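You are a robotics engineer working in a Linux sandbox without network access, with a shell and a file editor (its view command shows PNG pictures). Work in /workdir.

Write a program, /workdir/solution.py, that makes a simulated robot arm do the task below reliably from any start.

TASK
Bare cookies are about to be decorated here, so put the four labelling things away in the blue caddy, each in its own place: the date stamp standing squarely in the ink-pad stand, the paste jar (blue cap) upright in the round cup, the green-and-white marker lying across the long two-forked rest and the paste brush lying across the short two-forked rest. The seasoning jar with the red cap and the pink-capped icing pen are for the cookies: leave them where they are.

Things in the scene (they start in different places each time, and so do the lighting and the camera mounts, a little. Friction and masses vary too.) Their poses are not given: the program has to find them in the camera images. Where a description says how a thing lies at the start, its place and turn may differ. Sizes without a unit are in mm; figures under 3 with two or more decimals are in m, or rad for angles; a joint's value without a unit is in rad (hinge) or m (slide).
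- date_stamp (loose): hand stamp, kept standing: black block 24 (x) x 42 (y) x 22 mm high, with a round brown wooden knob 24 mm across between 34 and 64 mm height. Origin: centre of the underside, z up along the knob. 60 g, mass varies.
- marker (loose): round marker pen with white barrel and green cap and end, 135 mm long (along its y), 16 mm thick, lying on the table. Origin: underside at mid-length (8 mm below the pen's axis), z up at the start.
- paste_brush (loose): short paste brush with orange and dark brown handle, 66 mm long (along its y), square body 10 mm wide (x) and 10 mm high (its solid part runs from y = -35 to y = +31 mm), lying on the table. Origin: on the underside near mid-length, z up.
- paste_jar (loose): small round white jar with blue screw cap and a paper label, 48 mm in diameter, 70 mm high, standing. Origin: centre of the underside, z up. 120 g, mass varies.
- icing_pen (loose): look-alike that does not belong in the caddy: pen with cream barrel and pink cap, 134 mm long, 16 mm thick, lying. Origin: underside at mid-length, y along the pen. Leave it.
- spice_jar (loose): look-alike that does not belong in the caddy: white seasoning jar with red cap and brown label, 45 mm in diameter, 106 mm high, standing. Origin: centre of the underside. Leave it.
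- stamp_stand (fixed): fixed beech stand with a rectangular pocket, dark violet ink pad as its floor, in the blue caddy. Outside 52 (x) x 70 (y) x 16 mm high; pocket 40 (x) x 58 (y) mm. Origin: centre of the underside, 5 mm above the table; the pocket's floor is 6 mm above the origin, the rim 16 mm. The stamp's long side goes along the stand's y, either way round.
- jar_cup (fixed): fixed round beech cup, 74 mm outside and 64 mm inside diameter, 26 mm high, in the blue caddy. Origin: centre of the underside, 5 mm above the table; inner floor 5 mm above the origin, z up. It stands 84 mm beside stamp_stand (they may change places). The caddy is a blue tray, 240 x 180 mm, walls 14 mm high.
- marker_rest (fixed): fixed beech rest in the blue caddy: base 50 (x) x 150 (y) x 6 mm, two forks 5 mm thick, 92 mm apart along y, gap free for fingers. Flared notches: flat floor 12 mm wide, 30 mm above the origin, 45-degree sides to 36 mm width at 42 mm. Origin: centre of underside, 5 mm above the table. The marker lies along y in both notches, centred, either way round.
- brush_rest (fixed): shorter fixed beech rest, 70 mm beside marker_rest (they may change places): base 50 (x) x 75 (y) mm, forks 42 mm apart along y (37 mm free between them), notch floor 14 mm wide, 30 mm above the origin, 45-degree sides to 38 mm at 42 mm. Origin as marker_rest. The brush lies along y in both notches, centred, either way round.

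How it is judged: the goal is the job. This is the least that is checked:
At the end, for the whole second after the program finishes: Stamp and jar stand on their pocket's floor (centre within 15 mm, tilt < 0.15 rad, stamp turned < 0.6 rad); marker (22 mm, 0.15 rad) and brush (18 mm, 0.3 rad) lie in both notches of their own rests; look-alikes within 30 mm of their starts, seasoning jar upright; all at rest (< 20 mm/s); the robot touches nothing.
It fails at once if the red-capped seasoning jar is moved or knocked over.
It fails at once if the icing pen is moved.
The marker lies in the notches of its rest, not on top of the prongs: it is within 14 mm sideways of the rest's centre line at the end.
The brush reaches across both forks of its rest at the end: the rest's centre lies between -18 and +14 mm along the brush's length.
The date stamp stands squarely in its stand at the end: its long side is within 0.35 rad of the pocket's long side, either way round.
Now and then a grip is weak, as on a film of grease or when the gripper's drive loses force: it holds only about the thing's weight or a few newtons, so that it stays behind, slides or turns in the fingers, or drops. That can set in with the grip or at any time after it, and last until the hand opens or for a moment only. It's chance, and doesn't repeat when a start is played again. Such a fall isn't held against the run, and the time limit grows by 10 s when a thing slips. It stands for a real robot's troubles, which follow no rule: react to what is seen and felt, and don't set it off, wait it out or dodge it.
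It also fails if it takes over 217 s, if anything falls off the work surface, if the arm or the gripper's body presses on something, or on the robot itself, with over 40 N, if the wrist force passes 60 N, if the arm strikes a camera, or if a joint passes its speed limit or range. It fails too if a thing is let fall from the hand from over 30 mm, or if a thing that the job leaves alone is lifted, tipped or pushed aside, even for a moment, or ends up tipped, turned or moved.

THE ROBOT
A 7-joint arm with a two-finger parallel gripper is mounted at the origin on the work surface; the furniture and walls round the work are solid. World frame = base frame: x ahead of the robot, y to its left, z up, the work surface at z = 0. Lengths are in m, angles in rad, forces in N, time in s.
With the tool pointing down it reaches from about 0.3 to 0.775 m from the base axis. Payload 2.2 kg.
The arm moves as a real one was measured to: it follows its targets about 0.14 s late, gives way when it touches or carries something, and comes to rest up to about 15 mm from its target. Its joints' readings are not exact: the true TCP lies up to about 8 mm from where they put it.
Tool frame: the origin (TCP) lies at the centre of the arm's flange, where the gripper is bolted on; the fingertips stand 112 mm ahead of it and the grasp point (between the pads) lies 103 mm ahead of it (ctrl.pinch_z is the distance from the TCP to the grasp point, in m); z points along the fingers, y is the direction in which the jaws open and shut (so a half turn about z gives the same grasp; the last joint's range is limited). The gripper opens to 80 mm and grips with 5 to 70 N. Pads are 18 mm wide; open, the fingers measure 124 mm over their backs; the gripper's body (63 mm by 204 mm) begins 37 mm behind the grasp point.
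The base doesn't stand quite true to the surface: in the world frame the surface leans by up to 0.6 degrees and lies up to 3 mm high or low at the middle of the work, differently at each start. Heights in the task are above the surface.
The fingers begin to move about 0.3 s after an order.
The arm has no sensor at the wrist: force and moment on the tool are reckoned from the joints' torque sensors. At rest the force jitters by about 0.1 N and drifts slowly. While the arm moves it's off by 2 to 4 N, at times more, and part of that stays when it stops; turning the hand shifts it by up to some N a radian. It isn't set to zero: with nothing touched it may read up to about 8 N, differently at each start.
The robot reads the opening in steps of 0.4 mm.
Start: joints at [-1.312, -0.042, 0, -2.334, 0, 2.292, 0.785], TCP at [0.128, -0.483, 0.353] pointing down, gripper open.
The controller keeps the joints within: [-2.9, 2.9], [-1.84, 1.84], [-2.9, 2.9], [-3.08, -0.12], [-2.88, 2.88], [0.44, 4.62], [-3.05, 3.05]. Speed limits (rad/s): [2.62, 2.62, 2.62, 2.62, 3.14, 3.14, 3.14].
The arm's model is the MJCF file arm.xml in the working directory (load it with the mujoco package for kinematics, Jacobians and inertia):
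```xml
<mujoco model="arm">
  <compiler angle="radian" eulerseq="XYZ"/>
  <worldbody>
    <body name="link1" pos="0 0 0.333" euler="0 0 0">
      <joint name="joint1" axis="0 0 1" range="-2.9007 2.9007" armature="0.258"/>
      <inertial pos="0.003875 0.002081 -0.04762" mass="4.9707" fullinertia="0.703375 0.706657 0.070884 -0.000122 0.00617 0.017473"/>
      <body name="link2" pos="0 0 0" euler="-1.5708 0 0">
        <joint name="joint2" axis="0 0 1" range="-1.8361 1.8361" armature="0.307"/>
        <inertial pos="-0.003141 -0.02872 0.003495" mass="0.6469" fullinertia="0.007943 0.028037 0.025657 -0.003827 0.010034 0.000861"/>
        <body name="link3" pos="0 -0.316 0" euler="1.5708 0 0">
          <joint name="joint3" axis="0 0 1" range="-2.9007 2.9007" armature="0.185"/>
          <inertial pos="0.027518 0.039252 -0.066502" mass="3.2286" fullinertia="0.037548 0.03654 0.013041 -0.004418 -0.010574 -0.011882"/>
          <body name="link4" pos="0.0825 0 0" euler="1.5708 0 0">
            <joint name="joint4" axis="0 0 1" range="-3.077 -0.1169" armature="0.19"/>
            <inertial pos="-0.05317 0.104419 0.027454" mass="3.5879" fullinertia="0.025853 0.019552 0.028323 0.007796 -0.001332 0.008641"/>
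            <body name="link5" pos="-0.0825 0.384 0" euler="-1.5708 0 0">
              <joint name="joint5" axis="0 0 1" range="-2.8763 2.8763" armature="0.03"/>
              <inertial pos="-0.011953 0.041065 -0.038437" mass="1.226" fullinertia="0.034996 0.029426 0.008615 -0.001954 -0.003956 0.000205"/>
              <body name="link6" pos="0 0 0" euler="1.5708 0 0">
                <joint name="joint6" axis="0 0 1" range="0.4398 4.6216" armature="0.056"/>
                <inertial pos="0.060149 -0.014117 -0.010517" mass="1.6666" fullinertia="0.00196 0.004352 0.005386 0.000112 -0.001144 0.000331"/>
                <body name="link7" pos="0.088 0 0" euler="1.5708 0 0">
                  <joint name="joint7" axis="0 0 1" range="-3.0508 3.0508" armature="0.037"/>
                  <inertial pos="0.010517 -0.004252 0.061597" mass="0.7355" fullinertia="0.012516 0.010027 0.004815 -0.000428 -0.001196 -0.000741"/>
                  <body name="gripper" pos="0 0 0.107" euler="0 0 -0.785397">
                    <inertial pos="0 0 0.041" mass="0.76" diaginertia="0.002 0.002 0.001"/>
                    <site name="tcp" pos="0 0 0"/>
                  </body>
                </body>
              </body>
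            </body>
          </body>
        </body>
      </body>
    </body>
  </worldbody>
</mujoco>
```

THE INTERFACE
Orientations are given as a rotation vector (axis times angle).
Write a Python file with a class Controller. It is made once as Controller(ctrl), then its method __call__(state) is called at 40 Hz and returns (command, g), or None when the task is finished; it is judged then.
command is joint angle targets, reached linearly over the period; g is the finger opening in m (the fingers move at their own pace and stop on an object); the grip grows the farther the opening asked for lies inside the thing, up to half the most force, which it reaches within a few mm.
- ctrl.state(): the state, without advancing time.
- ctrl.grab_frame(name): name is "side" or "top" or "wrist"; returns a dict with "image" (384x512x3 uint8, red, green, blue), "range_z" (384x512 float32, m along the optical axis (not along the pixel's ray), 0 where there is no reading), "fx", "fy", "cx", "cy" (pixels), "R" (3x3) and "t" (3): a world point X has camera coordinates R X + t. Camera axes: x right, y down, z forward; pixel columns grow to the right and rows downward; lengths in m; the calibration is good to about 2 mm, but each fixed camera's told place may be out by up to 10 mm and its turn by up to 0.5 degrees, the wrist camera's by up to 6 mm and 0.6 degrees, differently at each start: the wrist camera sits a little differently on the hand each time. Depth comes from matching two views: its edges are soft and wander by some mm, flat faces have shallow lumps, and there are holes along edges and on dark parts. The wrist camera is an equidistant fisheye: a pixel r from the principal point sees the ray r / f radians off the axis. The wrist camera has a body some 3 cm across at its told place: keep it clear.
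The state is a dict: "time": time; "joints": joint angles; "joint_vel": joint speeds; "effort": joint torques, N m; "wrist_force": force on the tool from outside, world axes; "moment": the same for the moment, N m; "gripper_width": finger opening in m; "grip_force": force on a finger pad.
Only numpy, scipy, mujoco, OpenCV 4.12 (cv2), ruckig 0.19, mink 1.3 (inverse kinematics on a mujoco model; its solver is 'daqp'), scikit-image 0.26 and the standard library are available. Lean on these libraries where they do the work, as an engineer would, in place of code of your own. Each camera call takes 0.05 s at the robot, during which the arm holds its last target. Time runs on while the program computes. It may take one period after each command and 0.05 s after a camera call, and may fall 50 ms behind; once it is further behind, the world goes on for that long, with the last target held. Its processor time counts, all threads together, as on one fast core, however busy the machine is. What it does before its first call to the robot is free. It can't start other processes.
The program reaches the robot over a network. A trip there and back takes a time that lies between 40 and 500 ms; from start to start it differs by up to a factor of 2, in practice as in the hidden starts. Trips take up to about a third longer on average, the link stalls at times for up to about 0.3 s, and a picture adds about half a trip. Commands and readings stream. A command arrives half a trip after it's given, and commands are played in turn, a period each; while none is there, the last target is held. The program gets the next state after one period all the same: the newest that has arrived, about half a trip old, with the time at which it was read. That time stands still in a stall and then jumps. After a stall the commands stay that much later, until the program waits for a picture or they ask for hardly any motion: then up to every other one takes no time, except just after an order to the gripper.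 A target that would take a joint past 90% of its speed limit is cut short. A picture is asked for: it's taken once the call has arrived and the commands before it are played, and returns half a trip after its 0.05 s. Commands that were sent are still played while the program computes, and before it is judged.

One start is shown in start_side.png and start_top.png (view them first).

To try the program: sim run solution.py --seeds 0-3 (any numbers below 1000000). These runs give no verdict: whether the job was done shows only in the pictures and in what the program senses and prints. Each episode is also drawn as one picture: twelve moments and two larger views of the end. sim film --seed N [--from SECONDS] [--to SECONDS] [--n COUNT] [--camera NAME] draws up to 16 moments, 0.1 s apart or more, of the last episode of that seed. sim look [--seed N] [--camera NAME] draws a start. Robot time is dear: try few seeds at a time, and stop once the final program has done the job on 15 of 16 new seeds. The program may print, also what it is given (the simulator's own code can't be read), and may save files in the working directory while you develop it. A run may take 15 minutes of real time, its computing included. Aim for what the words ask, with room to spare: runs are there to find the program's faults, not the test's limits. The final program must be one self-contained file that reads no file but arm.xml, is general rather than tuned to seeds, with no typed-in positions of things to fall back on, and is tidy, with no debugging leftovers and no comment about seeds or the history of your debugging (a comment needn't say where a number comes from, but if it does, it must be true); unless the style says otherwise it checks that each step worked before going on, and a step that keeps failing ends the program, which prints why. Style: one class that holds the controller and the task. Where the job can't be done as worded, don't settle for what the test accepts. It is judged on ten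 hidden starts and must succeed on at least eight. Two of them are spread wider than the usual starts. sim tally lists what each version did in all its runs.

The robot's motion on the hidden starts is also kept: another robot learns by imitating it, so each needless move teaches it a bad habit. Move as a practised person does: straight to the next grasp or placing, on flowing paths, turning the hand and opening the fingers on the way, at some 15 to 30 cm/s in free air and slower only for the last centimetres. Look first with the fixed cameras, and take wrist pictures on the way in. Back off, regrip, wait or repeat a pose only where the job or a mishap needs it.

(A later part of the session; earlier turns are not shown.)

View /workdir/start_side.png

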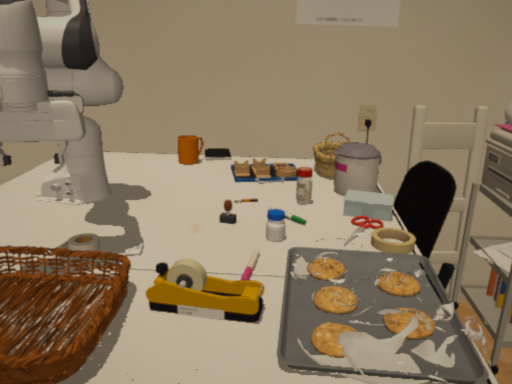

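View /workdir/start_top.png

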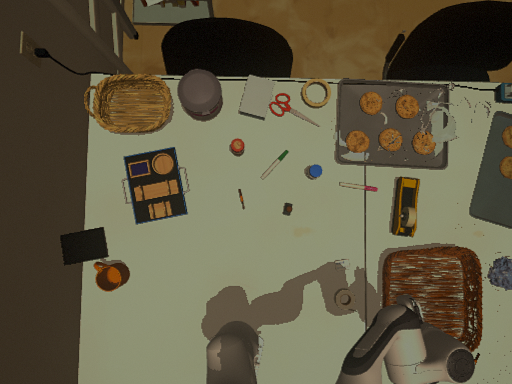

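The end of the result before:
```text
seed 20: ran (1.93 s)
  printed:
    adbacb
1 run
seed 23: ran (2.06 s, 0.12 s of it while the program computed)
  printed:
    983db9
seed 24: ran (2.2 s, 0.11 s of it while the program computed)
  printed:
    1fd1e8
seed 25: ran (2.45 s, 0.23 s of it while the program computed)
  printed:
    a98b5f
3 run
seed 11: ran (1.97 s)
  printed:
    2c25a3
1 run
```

```bash
cd /workdir; sed -i 's/    kx,kr,dx,dr,lag=x\[:5\]/    kx,kr,dx,dr,lag=x[:5]; kx,kr,dx,dr=KK/; s/^def tau/KK=eval(sys.argv[1])\ndef tau/' dev/id.py; for k in 400,15,37,2 750,15,37,2 300,15,37,2; do python dev/id.py $k | tail -5; done
```

```text
[402.263  19.818  30.74   10.828   0.255]
[0.624 1.531 0.519 0.764 3.425 0.497 0.403]
[ 0.985 -0.016  0.005  0.669 -0.     0.282 -0.08 ]
[ 0.167 -1.33   0.     0.437 -0.     0.081  0.077 -0.004 -0.     0.     0.001 -0.002  0.001  0.     0.     0.002  0.     0.   ]
0.15254166822225487
[402.055   0.972  51.805   3.667   0.296]
[ 0.692  1.954  0.576  1.193 -1.747  0.322  0.428]
[-0.035  1.113  0.006  0.431  0.    -1.282 -1.18 ]
[ 0.431 -2.133  0.     0.865 -0.     0.244  0.177 -0.006 -0.     0.019  0.014 -0.     0.007 -0.003 -0.006 -0.001  0.     0.   ]
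0.4539800856847666
[ 454.874 -190.182  -14.409  -25.13     0.236]
[ 0.571  1.332  0.461  0.682 49.323  0.552  0.423]
[ 1.112  0.166  0.002  0.455 -0.     1.057  0.298]
[ 0.121 -1.149  0.     0.34   0.     0.036  0.043 -0.005  0.    -0.008  0.001  0.    -0.006  0.004  0.007  0.003  0.     0.   ]
0.23130784550198663
```

```bash
cd /workdir; cat > solution.py <<'E'
"""Put the stamp, the paste jar, the marker and the brush away in the blue caddy.

The top camera gives a map of the table. Each grasp and each placing is then aimed with one
wrist picture taken on the way in, and checked by feel and by sight.

Positions are in the robot's frame, with z counted from the table. A thing's pose is (p, R).
A hand pose is [x, y, z, yaw, pitch] of the grasp point; the jaws always shut horizontally.
"""
from itertools import product
from types import SimpleNamespace

import cv2
import mink
import mujoco
import numpy as np
import ruckig
from scipy.interpolate import BSpline
from scipy.ndimage import gaussian_filter1d, maximum_filter1d
from scipy.optimize import least_squares
from scipy.spatial.transform import Rotation
from skimage.feature import peak_local_max

DT = 1 / 40
ATTEMPTS = 5

# Motion
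SPEED, ACCEL, JERK = 0.27, 0.9, 5.0
TURN_SPEED = 1.7
BEND_ACCEL = 1.3
JOINT_MARGIN = 0.15
PATH_CLEARANCE = 0.025
GRASP_CLEARANCE = 0.015
LEAST_CLEARANCE = 0.002
BLOCKED_FORCE = 10.0
FIRM_GRIP = 15.0

# The arm's servo, modelled as joint and tool springs with dampers and dry friction
JOINT_SPRING = np.diag([40.0, 30, 50, 25, 35, 25, 10])
JOINT_DAMPER = np.diag([5.0, 6, 5, 5.6, 3, 2.3, 1])
TOOL_SPRING = np.diag([400.0, 400, 400, 15, 15, 15])
TOOL_DAMPER = np.diag([37.0, 37, 37, 2, 2, 2])
FRICTION = np.array([0.62, 1.5, 0.5, 0.76, 0.5, 0.5, 0.4])
FRICTION_BIAS = np.array([0.17, -1.3, 0.0, 0.44, 0.0, 0.08, 0.08])

PAD_HALF = 0.0088
UP = np.array([0.0, 0, 1, 0, 0])


def ramp(value, low, high):
    return np.clip((value - low) / (high - low), 0, 1)


def wrap(angle, period=2 * np.pi):
    return (angle + period / 2) % period - period / 2


def turn(yaw, pitch=0.0, roll=0.0):
    return Rotation.from_euler("ZYX", [yaw, pitch, roll]).as_matrix()


def heading(direction):
    return np.arctan2(direction[1], direction[0])


def hand_frame(pose):
    return pose[:3], turn(pose[3], pose[4], np.pi)


def to_local(points, frame):
    return (points - frame[0]) @ frame[1]


def to_world(points, frame):
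    return points @ frame[1].T + frame[0]


def thin_out(count, most):
    return slice(None, None, max(1, -(-count // most)))


# Shapes are signed distance functions of points (..., 3) in metres; their sizes are given in mm.

def outside(*excess):
    return (np.sqrt(sum(np.maximum(e, 0) ** 2 for e in excess))
            + np.minimum(np.maximum.reduce(excess), 0))


def box(*spans):
    centre, half = np.mean(spans, 1) / 1000, np.ptp(spans, 1) / 2000
    return lambda p: outside(*(abs(p[..., i] - centre[i]) - half[i] for i in range(3)))


def rod(axis, low, high, radius, rounding=0.0):
    centre, half, r, edge = np.array([(low + high) / 2, (high - low) / 2, radius, rounding]) / 1000
    return lambda p: outside(abs(p[..., axis] - centre) - half + edge,
                             np.hypot(p[..., axis - 1], p[..., axis - 2]) - r + edge) - edge


def union(*shapes):
    return lambda p: np.minimum.reduce([shape(p) for shape in shapes])


def hollow(shape, cut):
    return lambda p: np.maximum(shape(p), -cut(p))


def moved(shape, offset):
    return lambda p: shape(p - offset)


def mirrored(shape):
    return lambda p: shape(np.stack([p[..., 0], abs(p[..., 1]), p[..., 2]], -1))


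def rest_shape(length, spacing, notch):
    def above_notch(p):
        rise = p[..., 2] - 0.035
        return np.maximum(-rise, (abs(p[..., 0]) - notch / 2000 - rise) / np.sqrt(2))
    fork = box((-25, 25), (spacing / 2 - 2.5, spacing / 2 + 2.5), (5, 47))
    return union(box((-25, 25), (-length / 2, length / 2), (0, 11)), mirrored(hollow(fork, above_notch)))


def hand_shape(width, swept=False):
    """The hand about the grasp point; `swept` adds the space that the fingers close through."""
    half = width * 500
    inner = -half if swept else half
    return mirrored(union(box((-9.5, 9.5), (inner, half + 14), (-37, 9)),
                          box((-11, 11), (inner, half + 26), (-40, -16)),
                          box((-32, 32), (-102, 102), (-300, -37)),
                          box((0, 95), (-24, 24), (-300, -65))))


def skin(shape, reach, step):
    """Grid points just inside the surface of a shape."""
    axes = [np.arange(-r, r + step / 2, step) for r in reach]
    grid = np.stack(np.meshgrid(*axes), -1).reshape(-1, 3)
    distance = shape(grid)
    return grid[(distance < step / 8) & (distance > -step * 7 / 8)]


def make_thing(name, parts, **facts):
    """`parts` are (tint, shape); the first one's tint marks the thing out, around `anchor`."""
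    shape = union(*(part for _, part in parts))
    return SimpleNamespace(name=name, parts=parts, shape=shape, skin=skin(shape, [0.072] * 3, 0.003),
                           pose=None, disturbed=False, attempts=0, **facts)


def make_things():
    """Bars have their origin on their axis, along x; standing things under their axis, along z."""
    return [
        make_thing("marker", [("green", rod(0, 23, 67.5, 7.5)), ("pale", rod(0, -67.5, 23, 7.5))],
                   anchor=(0.045, 0, 0), area=20e-4, axis=0, length=0.135, width=0.016, mass=0.01,
                   rest=0.008, grip=0.0, slides=(0, -0.012, 0.012, -0.024, 0.024), top=0.008),
        make_thing("brush", [("warm", rod(0, -8, 13, 4.8)),
                             ("sticklike", union(rod(0, 13, 37.5, 4.8), rod(0, -37.5, -8, 4.2)))],
                   anchor=(0.002, 0, 0), area=6e-4, axis=0, length=0.075, width=0.010, mass=0.01,
                   rest=0.005, grip=0.0, slides=(0,), top=0.005),
        make_thing("stamp", [("dark_raised", union(box((-21, 21), (-12, 12), (0, 22)), rod(2, 22, 36, 5),
                                                   rod(2, 33, 64, 11.5, 11)))],
                   anchor=(0, 0, 0.03), area=10e-4, axis=2, width=0.024, mass=0.06,
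                   rest=0.0, grip=0.049, slides=(0,), top=0.064),
        make_thing("jar", [("blue", rod(2, 50, 70, 20.5)),
                           ("pale", union(rod(2, 0, 46, 24, 4), rod(2, 40, 50, 20)))],
                   anchor=(0, 0, 0.06), area=14e-4, axis=2, width=0.048, mass=0.12,
                   rest=0.0, grip=0.043, slides=(0,), top=0.070),
    ]


def make_caddy(marker_x, brush_x, cup_y):
    """One arrangement of the caddy; `seats` are the origins of the things once put away."""
    at = {"marker": (marker_x, 0, 0), "brush": (brush_x, 0, 0),
          "jar": (0.065, cup_y, 0), "stamp": (0.065, -cup_y, 0)}
    wood = union(
        moved(rest_shape(150, 92, 12), at["marker"]),
        moved(rest_shape(75, 42, 14), at["brush"]),
        moved(hollow(rod(2, 0, 31, 37), rod(2, 10, 99, 32)), at["jar"]),
        moved(hollow(box((-26, 26), (-35, 35), (0, 21)), box((-20, 20), (-29, 29), (11, 99))), at["stamp"]))
    pad = moved(box((-20, 20), (-29, 29), (5, 11)), at["stamp"])
    tray = hollow(box((-120, 120), (-90, 90), (0, 14)), box((-115, 115), (-85, 85), (5, 99)))
    shape = union(wood, tray)
    points = skin(shape, (0.12, 0.092, 0.048), 0.004)
    heights = {"marker": 0.0435, "brush": 0.040, "jar": 0.010, "stamp": 0.011}
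    return SimpleNamespace(
        name="caddy", parts=[("violet", pad), ("warm", wood), ("dark", tray)], shape=shape,
        skin=points[points[:, 2] > 0.007], anchor=np.add(at["stamp"], (0, 0, 0.011)), area=0.04,
        seats={name: np.add(at[name], (0, 0, heights[name])) for name in at}, pose=None)


class Controller:
    def __init__(self, ctrl):
        self.ctrl = ctrl
        self.model = mujoco.MjModel.from_xml_path("arm.xml")
        self.data = mujoco.MjData(self.model)
        self.config = mink.Configuration(self.model)
        self.tool_task = mink.FrameTask("tcp", "site", 1.0, 1.0, lm_damping=1e-2)
        self.elbow_task = mink.PostureTask(self.model, cost=[0, 0, 0.05, 0, 0, 0, 0])
        self.elbow_task.set_target(np.zeros(7))
        self.limits = [mink.ConfigurationLimit(self.model, min_distance_from_limits=0.05)]

        self.things = make_things()
        self.layouts = [make_caddy(*rests, cup_y) for rests in ((-0.018, -0.088), (-0.088, -0.018))
                        for cup_y in (0.042, -0.042)]
        self.caddy = None
        self.clutter = None             # points of everything else on the table
        self.map_shift = np.zeros(3)    # from the top camera's frame to the arm's
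        self.floor = 0.0                # the table's z near the hand, as the joints reckon it
        self.mount = None               # the wrist camera's told pose on the hand
        self.mount_error = np.zeros(3)

        self.state = None
        self.pose = self.home = None    # commanded hand pose
        self.recent = None              # the last two joint references
        self.drag = np.zeros(7)         # the way each joint last moved, -1 to 1
        self.opening = 0.08
        self.held = None
        self.put_away = []
        self.script = self.run()

    def __call__(self, state):
        self.state = state
        try:
            return next(self.script), self.opening
        except StopIteration:
            print("Done: all four things are in their places.")
        except RuntimeError as reason:
            print(f"Stopped: {reason}.")
        return None

    def say(self, text):
        print(f"{self.state['time']:5.1f} s  {text}")

    # ------------------------------------------------------------------ the task

    def run(self):
        self.survey()
        while len(self.put_away) < len(self.things):
            thing, plan = self.choose_next()
            thing.attempts += 1
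            if thing.attempts > ATTEMPTS:
                raise RuntimeError(f"the {thing.name} is not in its place after {ATTEMPTS} attempts")
            if (yield from self.pick(thing, plan)) and (yield from self.place(thing)):
                self.put_away.append(thing)
                self.say(f"the {thing.name} is in its place")
            else:
                yield from self.recover(thing)
            if len(self.put_away) == len(self.things):
                yield from self.withdraw()

    def survey(self):
        """Calibrate the wrist camera and map the table, before anything moves."""
        joints = self.state["joints"]
        self.recent = [joints, joints]
        self.pose = self.home = self.measured_pose()
        self.calibrate_wrist()
        for _ in range(3):
            view = self.top_view()
            missing = self.map_table(view)
            if not missing:
                return
        raise RuntimeError(f"the top camera does not find the {missing}")

    def choose_next(self):
        """Bars first, as the hand is lowest over the rests, unless another thing is in their way."""
        waiting = [t for t in self.things if t not in self.put_away]
        waiting.sort(key=lambda t: (not t.disturbed, t.axis, np.linalg.norm(t.pose[0] - self.pose[:3])
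                                    - np.linalg.norm(t.pose[0] - self.caddy.pose[0])))
        options = []
        for thing in waiting:
            plan = self.plan_grasp(thing, self.obstacles([thing]))
            hindrance = 0.0
            if plan.clearance < GRASP_CLEARANCE or plan.pose[4]:
                hindrance = plan.cost - self.plan_grasp(thing, self.obstacles(waiting)).cost
            options.append((hindrance, thing, plan))
            if hindrance < 0.5:
                break
        return min(options, key=lambda option: option[0])[1:]

    def pick(self, thing, plan):
        self.opening, opening = (plan.opening, None) if self.pose[2] > 0.1 else (self.opening, plan.opening)
        look = plan.pose.copy()
        look[2] = max(look[2] + 0.06, to_world(thing.skin, thing.pose)[:, 2].max() + 0.04)
        look[4] = np.clip(look[4], -0.3, 0.3)
        yield from self.travel(look, opening)

        view = self.wrist_view()
        pose = self.locate(thing, view, near=thing.pose)
        if pose is None:
            self.say(f"the {thing.name} is not where it was seen")
            return False
        if not thing.disturbed:
            self.shift_map(pose[0] - thing.pose[0])
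        thing.pose = pose
        nearby = view.points[(view.tints["raised"] > 0.9) & (thing.shape(to_local(view.points, pose)) > 0.007)]
        known = self.obstacles([thing])
        plan = self.plan_grasp(thing, np.vstack([nearby[thin_out(len(nearby), 2000)], known[known[:, 2] > 0.02]]),
                               aimed=True)
        if plan.clearance < LEAST_CLEARANCE:
            self.say(f"no room for the hand at the {thing.name}")
            return False

        self.opening = plan.opening
        if not (yield from self.lower(plan.pose)):
            self.say(f"the fingers met something above the {thing.name}")
            return False
        if not (yield from self.grip(thing)):
            self.say(f"no firm grip on the {thing.name}")
            return False
        hand = hand_frame(self.measured_pose())
        thing.in_hand = (to_local(pose[0], hand), hand[1].T @ pose[1])
        thing.in_hand[0][1] -= to_world(thing.grip * np.eye(3)[thing.axis], thing.in_hand)[1]
        self.held = thing
        return True

    def grip(self, thing):
        """Close the fingers; true once they press firmly on something as wide as the thing."""
        self.opening = 0.0
        start, firm = self.state["time"], 0
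        while firm < 2 and self.state["time"] < start + 1.8:
            yield self.command(self.pose)
            firm = firm + 1 if self.state["grip_force"] > FIRM_GRIP else 0
        return firm == 2 and abs(self.state["gripper_width"] / thing.width - 1) < 0.35

    def place(self, thing):
        for _ in range(3):
            plan = self.plan_placing(thing, thing.in_hand, self.obstacles([thing]), self.pose[3])
            yield from self.travel(plan.pose + 0.055 * UP)
            if self.grip_lost():
                break
            view = self.wrist_view()
            if not self.see_caddy(view) or not self.see_in_hand(thing, view):
                continue
            plan = self.plan_placing(thing, thing.in_hand, self.obstacles([thing]), self.pose[3], aimed=True)
            if plan.clearance < LEAST_CLEARANCE:
                self.say(f"the {thing.name} sits badly in the fingers")
                break
            seated = yield from self.lower(plan.pose - 0.001 * UP)
            if self.grip_lost():
                break
            if seated and (yield from self.arrive(plan.pose)):
                yield from self.release(thing)
                return self.see_in_place(thing)
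            self.say(f"the {thing.name} did not go down into its place")
        if self.grip_lost():
            self.say(f"the {thing.name} slipped from the fingers")
        else:
            yield from self.put_back(thing)
        return False

    def release(self, thing):
        self.opening = min(0.08, thing.width + 0.022)
        hand = hand_frame(self.pose)
        thing.pose = (to_world(thing.in_hand[0], hand), hand[1] @ thing.in_hand[1])
        self.held = None
        yield from self.hold(0.5)

    def put_back(self, thing):
        """Set a badly held thing down where it was picked up, to take it afresh."""
        above = np.r_[thing.pose[0][:2], 0, self.pose[3], 0]
        turned = hand_frame(above)
        above[:2] -= (turned[1] @ thing.in_hand[0])[:2]
        above[2] = -to_world(to_world(thing.skin, thing.in_hand), turned)[:, 2].min()
        above[2] = max(above[2], PAD_HALF + 0.002)
        yield from self.travel(above + 0.05 * UP)
        yield from self.lower(above)
        yield from self.release(thing)

    def recover(self, thing):
        """After a mishap, find the thing again: from here, from above, or with the arm out of the way."""
        self.held = None
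        thing.disturbed = True
        if thing in self.put_away:
            self.put_away.remove(thing)
        if self.opening < thing.width:
            self.opening = min(0.08, thing.width + 0.022)
            yield from self.hold(0.5)
        if self.pose[2] < 0.11:
            yield from self.follow([self.pose, self.pose + (0.13 - self.pose[2]) * UP])
        pose = self.locate(thing, self.wrist_view()) or self.locate(thing, self.top_view())
        if pose is None:
            yield from self.travel(self.home)
            pose = self.locate(thing, self.top_view()) or self.locate(thing, self.top_view())
        if pose is None:
            raise RuntimeError(f"the {thing.name} is lost from sight")
        thing.pose = pose
        if self.is_seated(thing):
            self.put_away.append(thing)

    def withdraw(self):
        """Lift the hand clear and make sure that nothing has left its place."""
        yield from self.follow([self.pose, self.pose + 0.09 * UP])
        view = self.wrist_view()
        for thing in list(self.put_away):
            if self.sees_through(thing, view):
                self.say(f"the {thing.name} has left its place")
                yield from self.recover(thing)

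    def grip_lost(self):
        return self.held is not None and self.state["gripper_width"] < 0.5 * self.held.width

    def is_seated(self, thing):
        offset = to_local(thing.pose[0], self.caddy.pose) - self.caddy.seats[thing.name]
        frame = self.caddy.pose[1].T @ thing.pose[1]
        tilt = np.arcsin(abs(frame[2, 0])) if thing.axis == 0 else np.arccos(min(frame[2, 2], 1))
        twist = 0 if thing.name == "jar" else wrap(heading(frame[:, 0]) - np.pi / 2, np.pi)
        return bool(np.all(abs(offset) < (0.010, 0.010, 0.005)) and tilt < 0.1 and abs(twist) < 0.2)

    # ------------------------------------------------------------------ grasps and placings

    def obstacles(self, leave_out):
        bodies = [t for t in self.things if t not in leave_out] + [self.caddy]
        return np.vstack([self.clutter] + [to_world(b.skin[::2], b.pose) for b in bodies])

    @staticmethod
    def around(points, centre):
        return points[np.linalg.norm(points[:, :2] - centre[:2], axis=1) < 0.2]

    @staticmethod
    def tip_depth(pitch):
        return PAD_HALF * (np.cos(pitch) + abs(np.sin(pitch)))

    def clearance(self, pose, opening, points):
        """Room between the open hand and the points that reach higher than its fingertips."""
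        points = points[points[:, 2] > pose[2] - self.tip_depth(pose[4]) - 0.001]
        return hand_shape(opening, swept=True)(to_local(points, hand_frame(pose))).min(initial=0.1)

    @staticmethod
    def crowding(clearance):
        lack = max(GRASP_CLEARANCE - clearance, 0) / 0.006
        return lack ** 2 + 50 * (clearance < LEAST_CLEARANCE)

    def wrist_yaw(self, position, yaw):
        """The form of `yaw` that the last joint can take at a position, or None."""
        straight = heading(position) + np.pi / 4
        angle = wrap(yaw - straight)
        return straight + angle if abs(angle) < self.model.jnt_range[6, 1] - JOINT_MARGIN else None

    def reachable(self, pose):
        """Whether the joints can take a tilted hand pose, starting from the upright one."""
        if abs(pose[4]) < 0.1:
            return True
        joints = self.recent[-1]
        for step in np.linspace(self.pose, pose, 12):
            joints = self.solve(step, joints)
        low, high = self.model.jnt_range.T
        return (np.linalg.norm(self.measured_pose(joints)[:3] - pose[:3]) < 0.001
                and np.minimum(joints - low, high - joints).min() > JOINT_MARGIN)

    def plan_grasp(self, thing, points, aimed=False):
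        """The cheapest grasp in turning, tilting and crowding, counting the placing that follows."""
        position, frame = thing.pose
        axis = frame[:, thing.axis]
        toppled = thing.axis == 2 and axis[2] < 0.98
        if thing.axis == 2 and not toppled:
            yaws = self.pose[3] + np.radians(np.arange(0, 360, 15))
        else:
            yaws = heading(axis) + np.array([0, np.pi])
        pitches = np.radians([0, -15, 15, -30, 30] + [-40, 40, -50, 50] * bool(toppled))
        margins = (0.012, 0.009, 0.006) if thing.axis == 0 else (0.016, 0.011, 0.007)

        options = []
        for yaw, pitch, slide in product(yaws, pitches, thing.slides):
            centre = position + (thing.grip + slide) * axis
            yaw = self.wrist_yaw(centre, yaw)
            if yaw is None:
                continue
            if thing.axis == 0:
                centre[2] += self.tip_depth(pitch) + 0.0015 - thing.rest
            centre[2] = max(centre[2], self.tip_depth(pitch) + 0.0015)
            cost = (2.0 if aimed else 0.5) * abs(yaw - self.pose[3]) + 5 * abs(pitch) + 40 * abs(slide)
            options.append((cost, np.r_[centre, yaw, pitch]))

        points = self.around(points, position)
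        at_caddy = self.around(self.obstacles([thing]), self.caddy.pose[0])
        best = SimpleNamespace(cost=np.inf, clearance=-1.0, pose=self.pose, opening=self.opening)
        for cost, pose in sorted(options, key=lambda option: option[0]):
            if cost >= best.cost:
                break
            rooms = [(self.clearance(pose, thing.width + 2 * m, points), m) for m in margins]
            room, margin = min(rooms, key=lambda r: self.crowding(r[0]) - 150 * r[1])
            cost += self.crowding(room) + 150 * (margins[0] - margin)
            if cost >= best.cost or not self.reachable(pose):
                continue
            hand = hand_frame(pose)
            in_hand = (to_local(position, hand), hand[1].T @ frame)
            cost += self.plan_placing(thing, in_hand, at_caddy, pose[3]).cost
            if cost < best.cost:
                best = SimpleNamespace(cost=cost, clearance=room, pose=pose, opening=thing.width + 2 * margin)
        return best

    def plan_placing(self, thing, in_hand, points, from_yaw, aimed=False):
        """The hand pose that seats a thing, given how it sits in the hand."""
        x, _, z = in_hand[1][:, thing.axis] * (1, -1, -1)
        pitch = wrap(np.arctan2(z, x), np.pi) if thing.axis == 0 else np.arctan2(-x, z)
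        if abs(pitch) < 0.04:
            pitch = 0.0
        if thing.name == "jar":
            yaws = from_yaw + np.radians(np.arange(0, 360, 15))
        else:
            yaws = (heading(self.caddy.pose[1][:, 1]) - heading(turn(0, pitch, np.pi) @ in_hand[1][:, 0])
                    + np.array([0, np.pi]))
        seat = to_world(self.caddy.seats[thing.name], self.caddy.pose)
        yaws = [y for y in (self.wrist_yaw(seat, yaw) for yaw in yaws) if y is not None]

        best = SimpleNamespace(cost=1e3, clearance=-1.0, pose=self.pose)
        for yaw in sorted(yaws, key=lambda y: abs(y - from_yaw)):
            cost = (2.0 if aimed else 0.5) * abs(yaw - from_yaw) + 5 * pitch ** 2
            if cost >= best.cost or abs(pitch) > 1.0:
                break
            pose = np.r_[seat - turn(yaw, pitch, np.pi) @ in_hand[0], yaw, pitch]
            room = self.clearance(pose, thing.width + 0.022, points)
            cost += self.crowding(room + 0.006) + 50 * (room < LEAST_CLEARANCE)
            if cost < best.cost and self.reachable(pose):
                best = SimpleNamespace(cost=cost, clearance=room, pose=pose)
        return best

    # ------------------------------------------------------------------ motion

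    def travel(self, goal, opening=None):
        """Arch over to `goal`, as low as is safe, setting the fingers to `opening` once clear."""
        start, goal = self.pose, goal.copy()
        points = self.obstacles([self.held])
        width = self.held.width if self.held else max(self.opening, opening or 0)
        body = hand_shape(width)
        load = self.held and (lambda p: self.held.shape(to_local(p, self.held.in_hand)))
        shape = union(body, load) if load else body

        def room(pose):
            return shape(to_local(self.around(points, pose), hand_frame(pose))).min(initial=0.1)

        while room(goal) < 0.8 * PATH_CLEARANCE and goal[2] < 0.25:
            goal[2] += 0.01
        rise = 0.0
        while room(start + rise * UP) < 0.5 * PATH_CLEARANCE and rise < 0.15:
            rise += 0.01
        rise = max(rise, min(0.02, 0.1 - start[2]))
        span = np.linalg.norm((goal - start)[:2])
        height = max(goal[2] + min(0.03, 0.2 * span), start[2] + rise + min(0.05, 0.3 * span) if rise else 0)
        for cruise in height + np.arange(0, 0.2, 0.02):
            way = [start + (goal - start) * share for share in (0.3, 0.65, 1.0)]
            for point, share in zip(way, (0.3, 0.65, 1.0)):
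                point[2] = max(cruise, start[2] + (cruise - start[2]) * share)
            way[-1][:2] += 0.05 * (start - goal)[:2]
            lift = [start + z * UP for z in (rise / 2, rise, cruise - start[2])] if rise else []
            corners = [start, *lift, *way, goal]
            samples = self.spline(corners)(np.linspace(0.3 if rise else 0.1, 0.95, 16))
            if all(room(pose) > min(PATH_CLEARANCE, 0.01 + 0.4 * np.linalg.norm((pose - start)[:2]),
                                    0.015 + 0.4 * np.linalg.norm((pose - goal)[:2])) for pose in samples):
                break

        def watch():
            if opening is not None and self.pose[2] > start[2] + rise / 2:
                self.opening = opening
            return self.grip_lost()

        yield from self.follow(corners, stop=watch)
        self.opening = self.opening if opening is None else opening

    def lower(self, goal):
        """Come down on `goal`, lining up early and landing softly; false if something is in the way."""
        drop = self.pose[2] - goal[2]
        corners = [self.pose] + [goal + share * drop * UP for share in (0.85, 0.65, 0.5, 0.25, 0)]
        self.free_force = self.state["wrist_force"][2]
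        return (yield from self.follow(corners, lambda: self.blocked() or self.grip_lost(), soft=True))

    def blocked(self):
        return self.state["wrist_force"][2] - self.free_force > BLOCKED_FORCE

    def arrive(self, goal):
        """True once the joints report the hand at `goal`, false if it stays short of it."""
        start = self.state["time"]
        while self.state["time"] < start + 1.2 and not self.blocked() and not self.grip_lost():
            error = self.measured_pose()[:3] - goal[:3]
            if error[2] < 0.003 and np.hypot(*error[:2]) < 0.006:
                return True
            yield self.command(self.pose)
        return False

    def hold(self, seconds):
        for _ in range(round(seconds / DT)):
            yield self.command(self.pose)

    @staticmethod
    def spline(corners):
        degree = min(3, len(corners) - 1)
        knots = np.r_[[0] * degree, np.linspace(0, 1, len(corners) - degree + 1), [1] * degree]
        return BSpline(knots, np.array(corners), degree)

    def follow(self, corners, stop=lambda: False, soft=False):
        """Glide along the spline through `corners`. If `stop` fires, brake and return false."""
        path = self.spline(corners)
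        u = np.linspace(0, 1, 400)
        poses, first, second = path(u), path(u, 1), path(u, 2)
        pace = np.linalg.norm(first[:, :3], axis=1) + 1e-6
        bend = np.linalg.norm(np.cross(first[:, :3], second[:, :3]), axis=1) / pace
        spin = np.hypot(first[:, 3] - np.gradient(np.arctan2(poses[:, 1], poses[:, 0]), u), 2.5 * first[:, 4])
        limit = np.maximum(spin / TURN_SPEED, np.sqrt(bend / BEND_ACCEL)) * SPEED
        if soft:
            pace = pace / np.interp(poses[:, 2] - poses[-1, 2], (0.008, 0.06), (0.35, 1))
        # The path is stretched where it must be taken slowly, and the stretched path run at one speed.
        stretch = gaussian_filter1d(np.maximum(pace, maximum_filter1d(limit, 25)), 12, mode="nearest")
        along = np.r_[0, np.cumsum(stretch[1:] + stretch[:-1])] * u[1] / 2

        timer, now, then = ruckig.Ruckig(1, DT), ruckig.InputParameter(1), ruckig.OutputParameter(1)
        now.current_position, now.target_position = [0.0], [along[-1]]
        now.max_velocity, now.max_acceleration, now.max_jerk = [SPEED], [ACCEL], [JERK]
        result, stopped = ruckig.Result.Working, False
        while result == ruckig.Result.Working:
            if not stopped and stop():
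                stopped = True
                now.control_interface = ruckig.ControlInterface.Velocity
            result = timer.update(now, then)
            then.pass_to_input(now)
            yield self.command(path(np.interp(then.new_position[0], along, u)))
        yield from self.hold(2 * DT)
        return not stopped

    def command(self, pose):
        """Joint targets for a hand pose, led by as much as the servo would otherwise lag and stick."""
        self.pose = pose
        before, joints = self.recent
        after = self.solve(pose, joints)
        self.recent = [joints, after]
        velocity = (after - before) / (2 * DT)
        acceleration = (after - 2 * joints + before) / DT ** 2
        self.drag = np.clip(self.drag + np.clip((after - joints) / 0.0008, -0.5, 0.5), -1, 1)

        self.data.qpos[:] = joints
        mujoco.mj_forward(self.model, self.data)
        jacobian, torque = np.zeros((6, 7)), np.zeros(7)
        mujoco.mj_jacSite(self.model, self.data, jacobian[:3], jacobian[3:], 0)
        mujoco.mj_mulM(self.model, self.data, torque, acceleration)
        torque += (JOINT_DAMPER + jacobian.T @ TOOL_DAMPER @ jacobian) @ velocity
        torque += FRICTION * self.drag + FRICTION_BIAS
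        if self.held:
            torque += jacobian[2] * 9.81 * self.held.mass
        return joints + np.linalg.solve(JOINT_SPRING + jacobian.T @ TOOL_SPRING @ jacobian, torque)

    def solve(self, pose, joints):
        position, frame = hand_frame(pose)
        flange = position + (0, 0, self.floor) - self.ctrl.pinch_z * frame[:, 2]
        self.tool_task.set_target(mink.SE3.from_rotation_and_translation(mink.SO3.from_matrix(frame), flange))
        self.config.update(joints)
        for _ in range(2):
            step = mink.solve_ik(self.config, [self.tool_task, self.elbow_task], 1.0, "daqp",
                                 damping=1e-5, limits=self.limits)
            self.config.integrate_inplace(step, 1.0)
        return self.config.q.copy()

    def tool_frame(self, joints):
        """The grasp point and the hand's axes in the robot's frame."""
        self.data.qpos[:] = joints
        mujoco.mj_kinematics(self.model, self.data)
        frame = self.data.site_xmat[0].reshape(3, 3).copy()
        return self.data.site_xpos[0] + self.ctrl.pinch_z * frame[:, 2], frame

    def measured_pose(self, joints=None):
        position, frame = self.tool_frame(self.state["joints"] if joints is None else joints)
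        return np.r_[position - (0, 0, self.floor), heading(frame[:, 0]), -np.arcsin(frame[2, 0])]

    # ------------------------------------------------------------------ pictures

    @staticmethod
    def rays(frame, fisheye):
        """Each pixel's ray at unit depth along the optical axis."""
        rows, columns = np.indices(frame["range_z"].shape, dtype=np.float32)
        x, y = (columns - frame["cx"]) / frame["fx"], (rows - frame["cy"]) / frame["fy"]
        if fisheye:
            angle = np.hypot(x, y) + 1e-9
            x, y = x * np.tan(angle) / angle, y * np.tan(angle) / angle
        return np.dstack([x, y, np.ones_like(x)])

    def wrist_cloud(self, frame, stride):
        """Points about the grasp point, with their colours and sizes, without the smeared edges."""
        depth = frame["range_z"]
        known = (depth > 0).astype(np.uint8)
        kernel = np.ones((3, 3), np.uint8)
        jump = cv2.dilate(depth, kernel) - cv2.erode(np.where(known, depth, np.float32(9)), kernel)
        keep = np.zeros(depth.shape, bool)
        keep[::stride, ::stride] = True
        keep &= (depth > 0.04) & (jump < 0.003 + 0.03 * depth)
        points = self.wrist_rays[keep] * depth[keep, None]
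        area = (points ** 2).sum(1) * (stride / frame["fx"]) ** 2
        return to_world(points, self.mount) - self.mount_error, frame["image"][keep].astype(float), area

    def calibrate_wrist(self):
        """Find how far the wrist camera sits from its told place, by where it sees the finger pads."""
        frame = self.ctrl.grab_frame("wrist")
        hand = self.tool_frame(self.state["joints"])
        self.mount = (to_local(-frame["R"].T @ frame["t"], hand), hand[1].T @ frame["R"].T)
        self.wrist_rays = self.rays(frame, fisheye=True)
        points, colours, _ = self.wrist_cloud(frame, 1)
        half = self.state["gripper_width"] / 2
        tips = np.all(abs(abs(points) - (0, half + 0.006, 0)) < 0.022, axis=1)
        if tips.sum() < 500:
            raise RuntimeError("the wrist camera does not see the fingers")
        shade = colours[tips].sum(1)
        pads = points[tips][shade < np.percentile(shade, (10, 90)).mean()]
        pad = mirrored(box((-8.8, 8.8), (half * 1000, 70), (-9, 9)))
        guess = np.median(pads, axis=0) - (0.005, 0, -0.007)
        guess[1] = np.percentile(pads[:, 1], (10, 90)).mean()
        self.mount_error = least_squares(lambda error: pad(pads - error), guess,
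                                         loss="cauchy", f_scale=0.0007, x_scale=0.001).x

    @staticmethod
    def fit_table(points, centre, gates):
        """Slope and height at `centre` of the lowest large plane among the points."""
        basis = np.c_[points[:, :2] - centre[:2], np.ones(len(points))]
        plane = np.array([0, 0, np.percentile(points[:, 2], 30)])
        for gate in gates:
            above = points[:, 2] - basis @ plane
            on = (above < gate) & (above > -2 * gate)
            normal = basis[on].T @ basis[on] + np.diag([0.02, 0.02, 0])
            plane = np.linalg.solve(normal, basis[on].T @ points[on, 2])
        return plane

    @staticmethod
    def make_view(points, colours, area, noise, thin_dark):
        """The points that differ from the bare table, with how well each fits every tint (0 to 1)."""
        table = abs(points[:, 2]) < noise
        white = np.percentile(colours[table if table.sum() > 200 else slice(None)], 65, axis=0)
        r, g, b = (colours / white).T
        total = r + g + b + 0.15
        raised = ramp(points[:, 2], noise, 2 * noise)
        dark = ramp(-total, -2.6, -2.0)
        towards_cyan = ramp((g - r) / np.maximum(b - r, 0.05), 0.08, 0.22)
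        tints = {
            "raised": raised, "dark": dark,
            "green": ramp((g - np.maximum(r, b)) / total, 0.03, 0.07),
            "warm": ramp((r - b) / total, 0.08, 0.18),
            "blue": ramp((b - r) / total, 0.1, 0.2) * towards_cyan * ramp(points[:, 2], 0.015, 0.022),
            "violet": ramp((b - g) / total, 0.06, 0.12) * (1 - towards_cyan) * (b > r),
            "pale": raised * ramp(-np.ptp([r, g, b], axis=0) / total, -0.16, -0.1) * ramp(total, 0.7, 1.1),
            "sticklike": np.maximum(thin_dark, raised * dark),
        }
        tints["dark_raised"] = dark * ramp(points[:, 2], 0.01, 0.016) * (1 - tints["blue"]) * (1 - tints["green"])
        keep = np.max([tint for name, tint in tints.items() if name != "dark"], axis=0) > 0.2
        keep |= total < 1.4
        return SimpleNamespace(points=points[keep], area=area[keep], noise=noise,
                               tints={name: tint[keep] for name, tint in tints.items()})

    def top_view(self):
        frame = self.ctrl.grab_frame("top")
        self.state = self.ctrl.state()
        depth, known = frame["range_z"], (frame["range_z"] > 0).astype(np.float32)
        filled = cv2.blur(depth, (7, 7)) / np.maximum(cv2.blur(known, (7, 7)), 1e-3)
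        depth = cv2.medianBlur(np.where(known > 0, depth, filled), 3)
        points = (self.rays(frame, fisheye=False) * depth[..., None] - frame["t"]) @ frame["R"]
        radius = np.hypot(points[..., 0], points[..., 1])
        arm = cv2.dilate(((points[..., 2] > 0.2) & (depth > 0)).astype(np.uint8), np.ones((9, 9), np.uint8))
        keep = (arm == 0) & (radius > 0.22) & (radius < 0.95) & (points[..., 0] > 0.1)
        keep &= (points[..., 2] > -0.04) & (points[..., 2] < 0.2)
        grey = frame["image"].mean(2, dtype=np.float32) + 1
        backdrop = cv2.morphologyEx(grey, cv2.MORPH_CLOSE, np.ones((7, 7), np.uint8))

        points = points[keep]
        plane = self.fit_table(points[::5], np.zeros(2), (0.012, 0.007, 0.005, 0.004))
        points[:, 2] -= points[:, :2] @ plane[:2] + plane[2]
        view = self.make_view(points + self.map_shift, frame["image"][keep].astype(float),
                              (depth[keep] / frame["fx"]) ** 2, 0.0045, ramp(1 - grey / backdrop, 0.1, 0.3)[keep])
        view.close = False
        return view

    def wrist_view(self):
        """A wrist picture; it also tells where the table lies under the hand."""
        frame = self.ctrl.grab_frame("wrist")
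        self.state = self.ctrl.state()
        axes = frame["R"].T @ self.mount[1].T
        hand = (-frame["R"].T @ frame["t"] - axes @ self.mount[0], axes)
        points, colours, area = self.wrist_cloud(frame, 2)
        keep = (np.linalg.norm(points, axis=1) < 0.3)
        near = keep & (points[:, 2] < 0.015)
        keep[near] = hand_shape(self.state["gripper_width"])(points[near]) > 0.0015
        points, colours, area = to_world(points[keep], hand), colours[keep], area[keep]

        off_caddy = np.any(abs(to_local(points, self.caddy.pose)[:, :2]) > (0.135, 0.12), axis=1)
        table = points[off_caddy & (abs(points[:, 2] - self.floor) < 0.025)]
        if len(table) > 1500:
            plane = self.fit_table(table[thin_out(len(table), 4000)], hand[0], (0.005, 0.003, 0.002, 0.0015))
            points[:, 2] -= (points[:, :2] - hand[0][:2]) @ plane[:2]
            self.pose = self.pose + (self.floor - plane[2]) * UP
            self.floor = plane[2]
        points[:, 2] -= self.floor
        view = self.make_view(points, colours, area, 0.002, 0.0)
        view.close, view.hand, view.frame = True, (hand[0] - (0, 0, self.floor), axes), frame
        return view

    # ------------------------------------------------------------------ finding things

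    def map_table(self, view):
        """Find the caddy and the things in the top view; returns the name of any that is missing."""
        level = [turn(yaw) for yaw in np.radians(np.arange(0, 360, 5))]
        matches = [self.match(layout, view, level, [layout.anchor[2]], 2, 0) for layout in self.layouts]
        index = int(np.argmax([score for score, _ in matches]))
        score, pose = matches[index]
        if score < 0.4:
            return "caddy"
        self.caddy = self.layouts[index]
        self.caddy.pose = self.align_outline(self.caddy, view, pose)
        other = (view.points[:, 2] > 0.008) & ~self.on_caddy(view)
        for thing in self.things:
            thing.pose = self.locate(thing, view)
            if thing.pose is None:
                return thing.name
            plan = to_local(view.points, thing.pose)
            other &= (np.hypot(*plan[:, :2].T) > 0.036) if thing.axis == 2 else (thing.shape(plan) > 0.009)
        self.clutter = view.points[other]
        return None

    def on_caddy(self, view):
        local = to_local(view.points, self.caddy.pose)
        on = np.all(abs(local) < (0.13, 0.1, 0.06), axis=1)
        if view.close or any(thing.disturbed for thing in self.things):
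            on[on] = self.caddy.shape(local[on]) < 1.25 * view.noise
        return on

    @staticmethod
    def subset(view, keep):
        return SimpleNamespace(points=view.points[keep], area=view.area[keep], noise=view.noise,
                               tints={name: tint[keep] for name, tint in view.tints.items()}, close=view.close)

    def locate(self, thing, view, near=None):
        """The pose of a thing in a view, or None. An undisturbed thing is taken to rest as it should."""
        keep = ~self.on_caddy(view)
        for other in self.put_away:
            keep &= other.shape(to_local(view.points, other.pose)) > 0.005
        if near is not None:
            keep &= np.linalg.norm(view.points - near[0], axis=1) < 0.13
        rest = self.subset(view, keep)
        yaws = np.radians(np.arange(0, 360, 10))
        if not thing.disturbed:
            frames, heights = [turn(yaw) for yaw in yaws], [thing.rest + thing.anchor[2]]
        elif thing.axis == 0:
            frames, heights = [turn(*angles) for angles in product(yaws, np.radians([0, -15, 15, -30, 30]))], None
        else:
            rolls = (0, np.pi / 2) if thing.name == "stamp" else (0,)
            frames, heights = [turn(yaw, np.radians(lean)) @ turn(roll) for yaw, lean, roll
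                               in product(yaws, (0, 25, 60, 90), rolls)], None
        score, pose = self.match(thing, rest, frames, heights, 3 if view.close else 12, 0.6)
        if score < 0.3:
            return None
        if not view.close:
            return self.align_outline(thing, rest, pose)
        return self.align_surface(thing, rest.points[rest.points[:, 2] > 0.003], pose,
                                  tilting=thing.disturbed, viewer=view.hand)

    def match(self, body, view, frames, heights, seeds, aloofness):
        """Try a body in all `frames` at the likeliest spots of its own tint; returns (score, pose).

        Points score where a part of their tint covers them, and cost where they crowd round the body.
        """
        mark = view.tints[body.parts[0][0]] * view.area
        if not mark.any():
            return 0.0, None
        cell, corner = 0.004, view.points[:, :2].min(0) - 0.04
        index = ((view.points[:, :2] - corner) / cell).astype(int)
        density = np.zeros(index.max(0) + 11, np.float32)
        np.add.at(density, tuple(index.T), mark)
        blobs = cv2.GaussianBlur(density, (0, 0), 2.5) - 1.5 * cv2.GaussianBlur(density, (0, 0), 9)
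        peaks = peak_local_max(blobs, min_distance=5, threshold_abs=0.01 * cell ** 2, num_peaks=seeds)

        frames = np.array(frames)
        arms = body.skin[thin_out(len(body.skin), 300)] - body.anchor
        lowest = -(frames[:, 2] @ arms.T).min(1)
        reach = np.linalg.norm(arms, axis=1).max() + 0.02
        crowd = np.maximum(view.tints["warm"], view.tints["raised"])
        best = (0.0, None)
        for spot in corner + (peaks + 0.5) * cell:
            for _ in range(3):
                weight = mark * (np.linalg.norm(view.points[:, :2] - spot, axis=1) < 0.035) + 1e-15
                *spot, top = np.average(view.points, axis=0, weights=weight)
            near = np.flatnonzero(np.linalg.norm(view.points[:, :2] - spot, axis=1) < reach)
            picked = near[thin_out(len(near), 500)]
            area = view.area[picked] * len(near) / max(len(picked), 1) / body.area
            for height in heights or top - np.array([0, 0.007, 0.014]):
                levels = np.full(len(frames), height) if heights else np.maximum(height, lowest)
                anchors = np.c_[np.tile(spot, (len(frames), 1)), levels]
                local = (view.points[picked] - anchors[:, None]) @ frames + body.anchor
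                gaps = [shape(local) - view.noise for _, shape in body.parts]
                covered = [ramp(-gap, -0.003, 0.001) * view.tints[tint][picked]
                           for gap, (tint, _) in zip(gaps, body.parts)]
                gap = np.min(gaps, axis=0)
                scores = (np.max(covered, axis=0) @ area * ramp(covered[0] @ area, 0, 0.04)
                          - aloofness * ((gap > 0.003) & (gap < 0.015)) @ (area * crowd[picked]))
                k = scores.argmax()
                if scores[k] > best[0]:
                    best = (scores[k], (anchors[k] - frames[k] @ body.anchor, frames[k]))
        return best

    @staticmethod
    def adjust(pose, misfit, free, softness):
        """Move a pose along its `free` axes (x, y, z and turns about them) to least misfit."""
        def moved_by(values):
            step = np.zeros(6)
            step[free] = values
            return pose[0] + step[:3], Rotation.from_rotvec(step[3:] / 0.04).as_matrix() @ pose[1]
        fit = least_squares(lambda values: np.r_[misfit(moved_by(values)), 0.15 * values], np.zeros(len(free)),
                            loss="soft_l1", f_scale=softness, x_scale=0.002, ftol=1e-3, max_nfev=12)
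        return moved_by(fit.x)

    def align_outline(self, body, view, pose):
        """Slide and turn a body on the table until its parts cover the points of their tints."""
        local = to_local(view.points, pose)
        near = np.flatnonzero(np.linalg.norm(local, axis=1) < 0.17)
        groups = []
        for tint, shape in body.parts:
            own = near[(view.tints[tint][near] > 0.5) & (shape(local[near]) < 0.01)]
            groups.append((shape, view.points[own[thin_out(len(own), 600)]]))
        return self.adjust(pose, lambda p: np.concatenate([np.maximum(shape(to_local(points, p)), 0)
                                                           for shape, points in groups]), [0, 1, 5], 0.002)

    def align_surface(self, body, points, pose, tilting, viewer=None, gates=(0.009, 0.005, 0.003)):
        """Fit a body's surface to wrist camera points; None if too few of them lie on it."""
        points = points[np.linalg.norm(points - pose[0], axis=1) < 0.17]
        points = points[thin_out(len(points), 5000)]
        free = [0, 1, 2, 3, 4, 5] if tilting else [0, 1, 2, 5]
        for gate in gates:
            own = points[abs(body.shape(to_local(points, pose))) < gate]
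            if len(own) < 60:
                return None
            own = own[thin_out(len(own), 900)]
            pose = self.adjust(pose, lambda p: body.shape(to_local(own, p)), free, 0.0007)
        if np.median(abs(body.shape(to_local(own, pose)))) > 0.0012:
            return None
        return self.centre_bar(body, points, pose, viewer) if viewer and body.axis == 0 else pose

    @staticmethod
    def centre_bar(bar, points, pose, hand):
        """Fix a bar's position along its axis by its ends, or by the one on the camera's side."""
        position, axis = pose[0], pose[1][:, 0]
        local = to_local(points, pose)
        on = (np.hypot(local[:, 1], local[:, 2]) < bar.width / 2 + 0.002) & (abs(local[:, 0]) < bar.length * 0.8)
        low, high = np.sort(local[on, 0])[[2, -3]]
        if abs(high - low - bar.length) < 0.006:
            slide = (low + high) / 2
        else:
            slide = high - bar.length / 2 if axis @ hand[1][:, 0] > 0 else low + bar.length / 2
        return position + slide * axis, turn(heading(axis), -np.arcsin(axis[2]))

    def shift_map(self, offset):
        """Move the map to agree with what the wrist camera has just seen."""
        offset = offset * (1, 1, 0)
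        self.map_shift = self.map_shift + offset
        self.clutter = self.clutter + offset
        for body in self.things + [self.caddy]:
            body.pose = (body.pose[0] + offset, body.pose[1])

    def see_caddy(self, view):
        points = view.points[(view.points[:, 2] > 0.003) & (view.points[:, 2] < 0.052)]
        for thing in self.put_away:
            points = points[thing.shape(to_local(points, thing.pose)) > 0.008]
        upright = points[points[:, 2] > 0.013]
        pose = self.align_surface(self.caddy, np.vstack([upright, points[::6]]), self.caddy.pose, tilting=False,
                                  gates=(0.014, 0.007, 0.003))
        if pose is None:
            self.say("the caddy is not seen clearly")
            return False
        self.shift_map(pose[0] - self.caddy.pose[0])
        self.caddy.pose = pose
        return True

    def see_in_hand(self, thing, view):
        """Measure how the thing sits in the fingers; it may have slid down or swung about the pads."""
        points = view.points[~self.on_caddy(view) & (view.points[:, 2] > 0.02)]
        local = to_local(points, view.hand)
        local = local[(abs(local[:, 1]) < 0.03) & (np.linalg.norm(local, axis=1) < 0.1)]
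        local = local[thin_out(len(local), 400)]
        guesses = []
        for swing, sag in product(np.radians([0, -12, 12, -25, 25, -40, 40, -60, 60, -80, 80]), (0, 0.007, 0.014)):
            about = turn(0, swing)
            guess = (about @ thing.in_hand[0] + (0, 0, sag), about @ thing.in_hand[1])
            agreement = np.sum(abs(thing.shape(to_local(local, guess))) < 0.003)
            guesses.append((agreement * (1 - 0.1 * abs(swing) - 5 * sag), guess))
        position, frame = max(guesses, key=lambda guess: guess[0])[1]
        pose = self.align_surface(thing, points, (to_world(position, view.hand), view.hand[1] @ frame),
                                  tilting=True, viewer=view.hand)
        if pose is None:
            self.say(f"the {thing.name} is not seen clearly in the fingers")
            return False
        thing.in_hand = (to_local(pose[0], view.hand), view.hand[1].T @ pose[1])
        return True

    def see_in_place(self, thing):
        """Check a thing that has just been let go, while the hand is still round it."""
        floor = self.floor
        view = self.wrist_view()
        view.points[:, 2] += self.floor - floor
        self.pose, self.floor = self.pose + (self.floor - floor) * UP, floor
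        pose = self.align_surface(thing, view.points[~self.on_caddy(view)], thing.pose,
                                  tilting=True, viewer=view.hand)
        thing.pose = pose or thing.pose
        if pose is None or not self.is_seated(thing):
            self.say(f"the {thing.name} does not sit right")
            return False
        return True

    def sees_through(self, thing, view):
        """Whether the wrist camera looks right through the place where a thing should be."""
        frame = view.frame
        core = to_world(thing.skin, thing.pose)
        x, y, z = to_local(to_local(core, view.hand) + self.mount_error, self.mount).T
        off_axis = np.hypot(x, y)
        scale = frame["fx"] * np.arctan2(off_axis, z) / off_axis
        columns, rows = (x * scale + frame["cx"]).astype(int), (y * scale + frame["cy"]).astype(int)
        height, width = frame["range_z"].shape
        inside = (columns >= 0) & (columns < width) & (rows >= 0) & (rows < height)
        beyond = frame["range_z"][rows[inside], columns[inside]] - z[inside] > 0.012
        return beyond.sum() > 0.6 * len(core)
E
cat > dev/off.py <<'E'
import sys,glob,pickle,time,numpy as np,cv2
sys.path.insert(0,'/workdir'); import solution as S
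np.set_printoptions(precision=4,suppress=True,linewidth=200)
class Fake:
    pinch_z=.1034
    def __init__(s,d): s.d=d
    def grab_frame(s,n): return s.d[n]
    def state(s): return s.d['state']
def draw(c,f):
    im=cv2.resize(f['image'][...,::-1],None,fx=3,fy=3,interpolation=cv2.INTER_CUBIC)
    for b in c.things+[c.caddy]:
        if b is None or b.pose is None: continue
        P=S.to_world(b.skin[::3],b.pose)@f['R'].T+f['t']
        for u,v in (np.c_[P[:,0]/P[:,2]*f['fx']+f['cx']+.5,P[:,1]/P[:,2]*f['fy']+f['cy']+.5]*3).astype(int): im[v,u]=(255,255,0)
    return im[300:800,330:1200]
if __name__=='__main__':
  ims=[]
  for p in sorted(glob.glob(sys.argv[1] if len(sys.argv)>1 else 'data/cap*')):
    d=pickle.load(open(p,'rb')); c=S.Controller(Fake(d)); c.state=d['state']
    m0=c.match; sc=[]
    def m(body,*a):
        r=m0(body,*a); sc.append(f'{body.name} {r[0]:.2f}'); return r
    c.match=m
    t=time.process_time()
    try: c.survey()
    except RuntimeError as e: print(e)
    t1=time.process_time()
    th,plan=c.choose_next()
    print(p,'%.2f %.2f'%(t1-t,time.process_time()-t1),c.mount_error*1000,sc,len(c.clutter),th.name,plan.pose,'%.3f'%plan.clearance)
    ims.append(draw(c,d['top']))
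  ims=ims[:8]+[ims[0]*0]*(len(ims[:8])%2)
  cv2.imwrite('pics/a.png',np.vstack([np.hstack(ims[i:i+2]) for i in range(0,len(ims),2)]))
E
OMP_NUM_THREADS=1 OPENBLAS_NUM_THREADS=1 python dev/off.py
```

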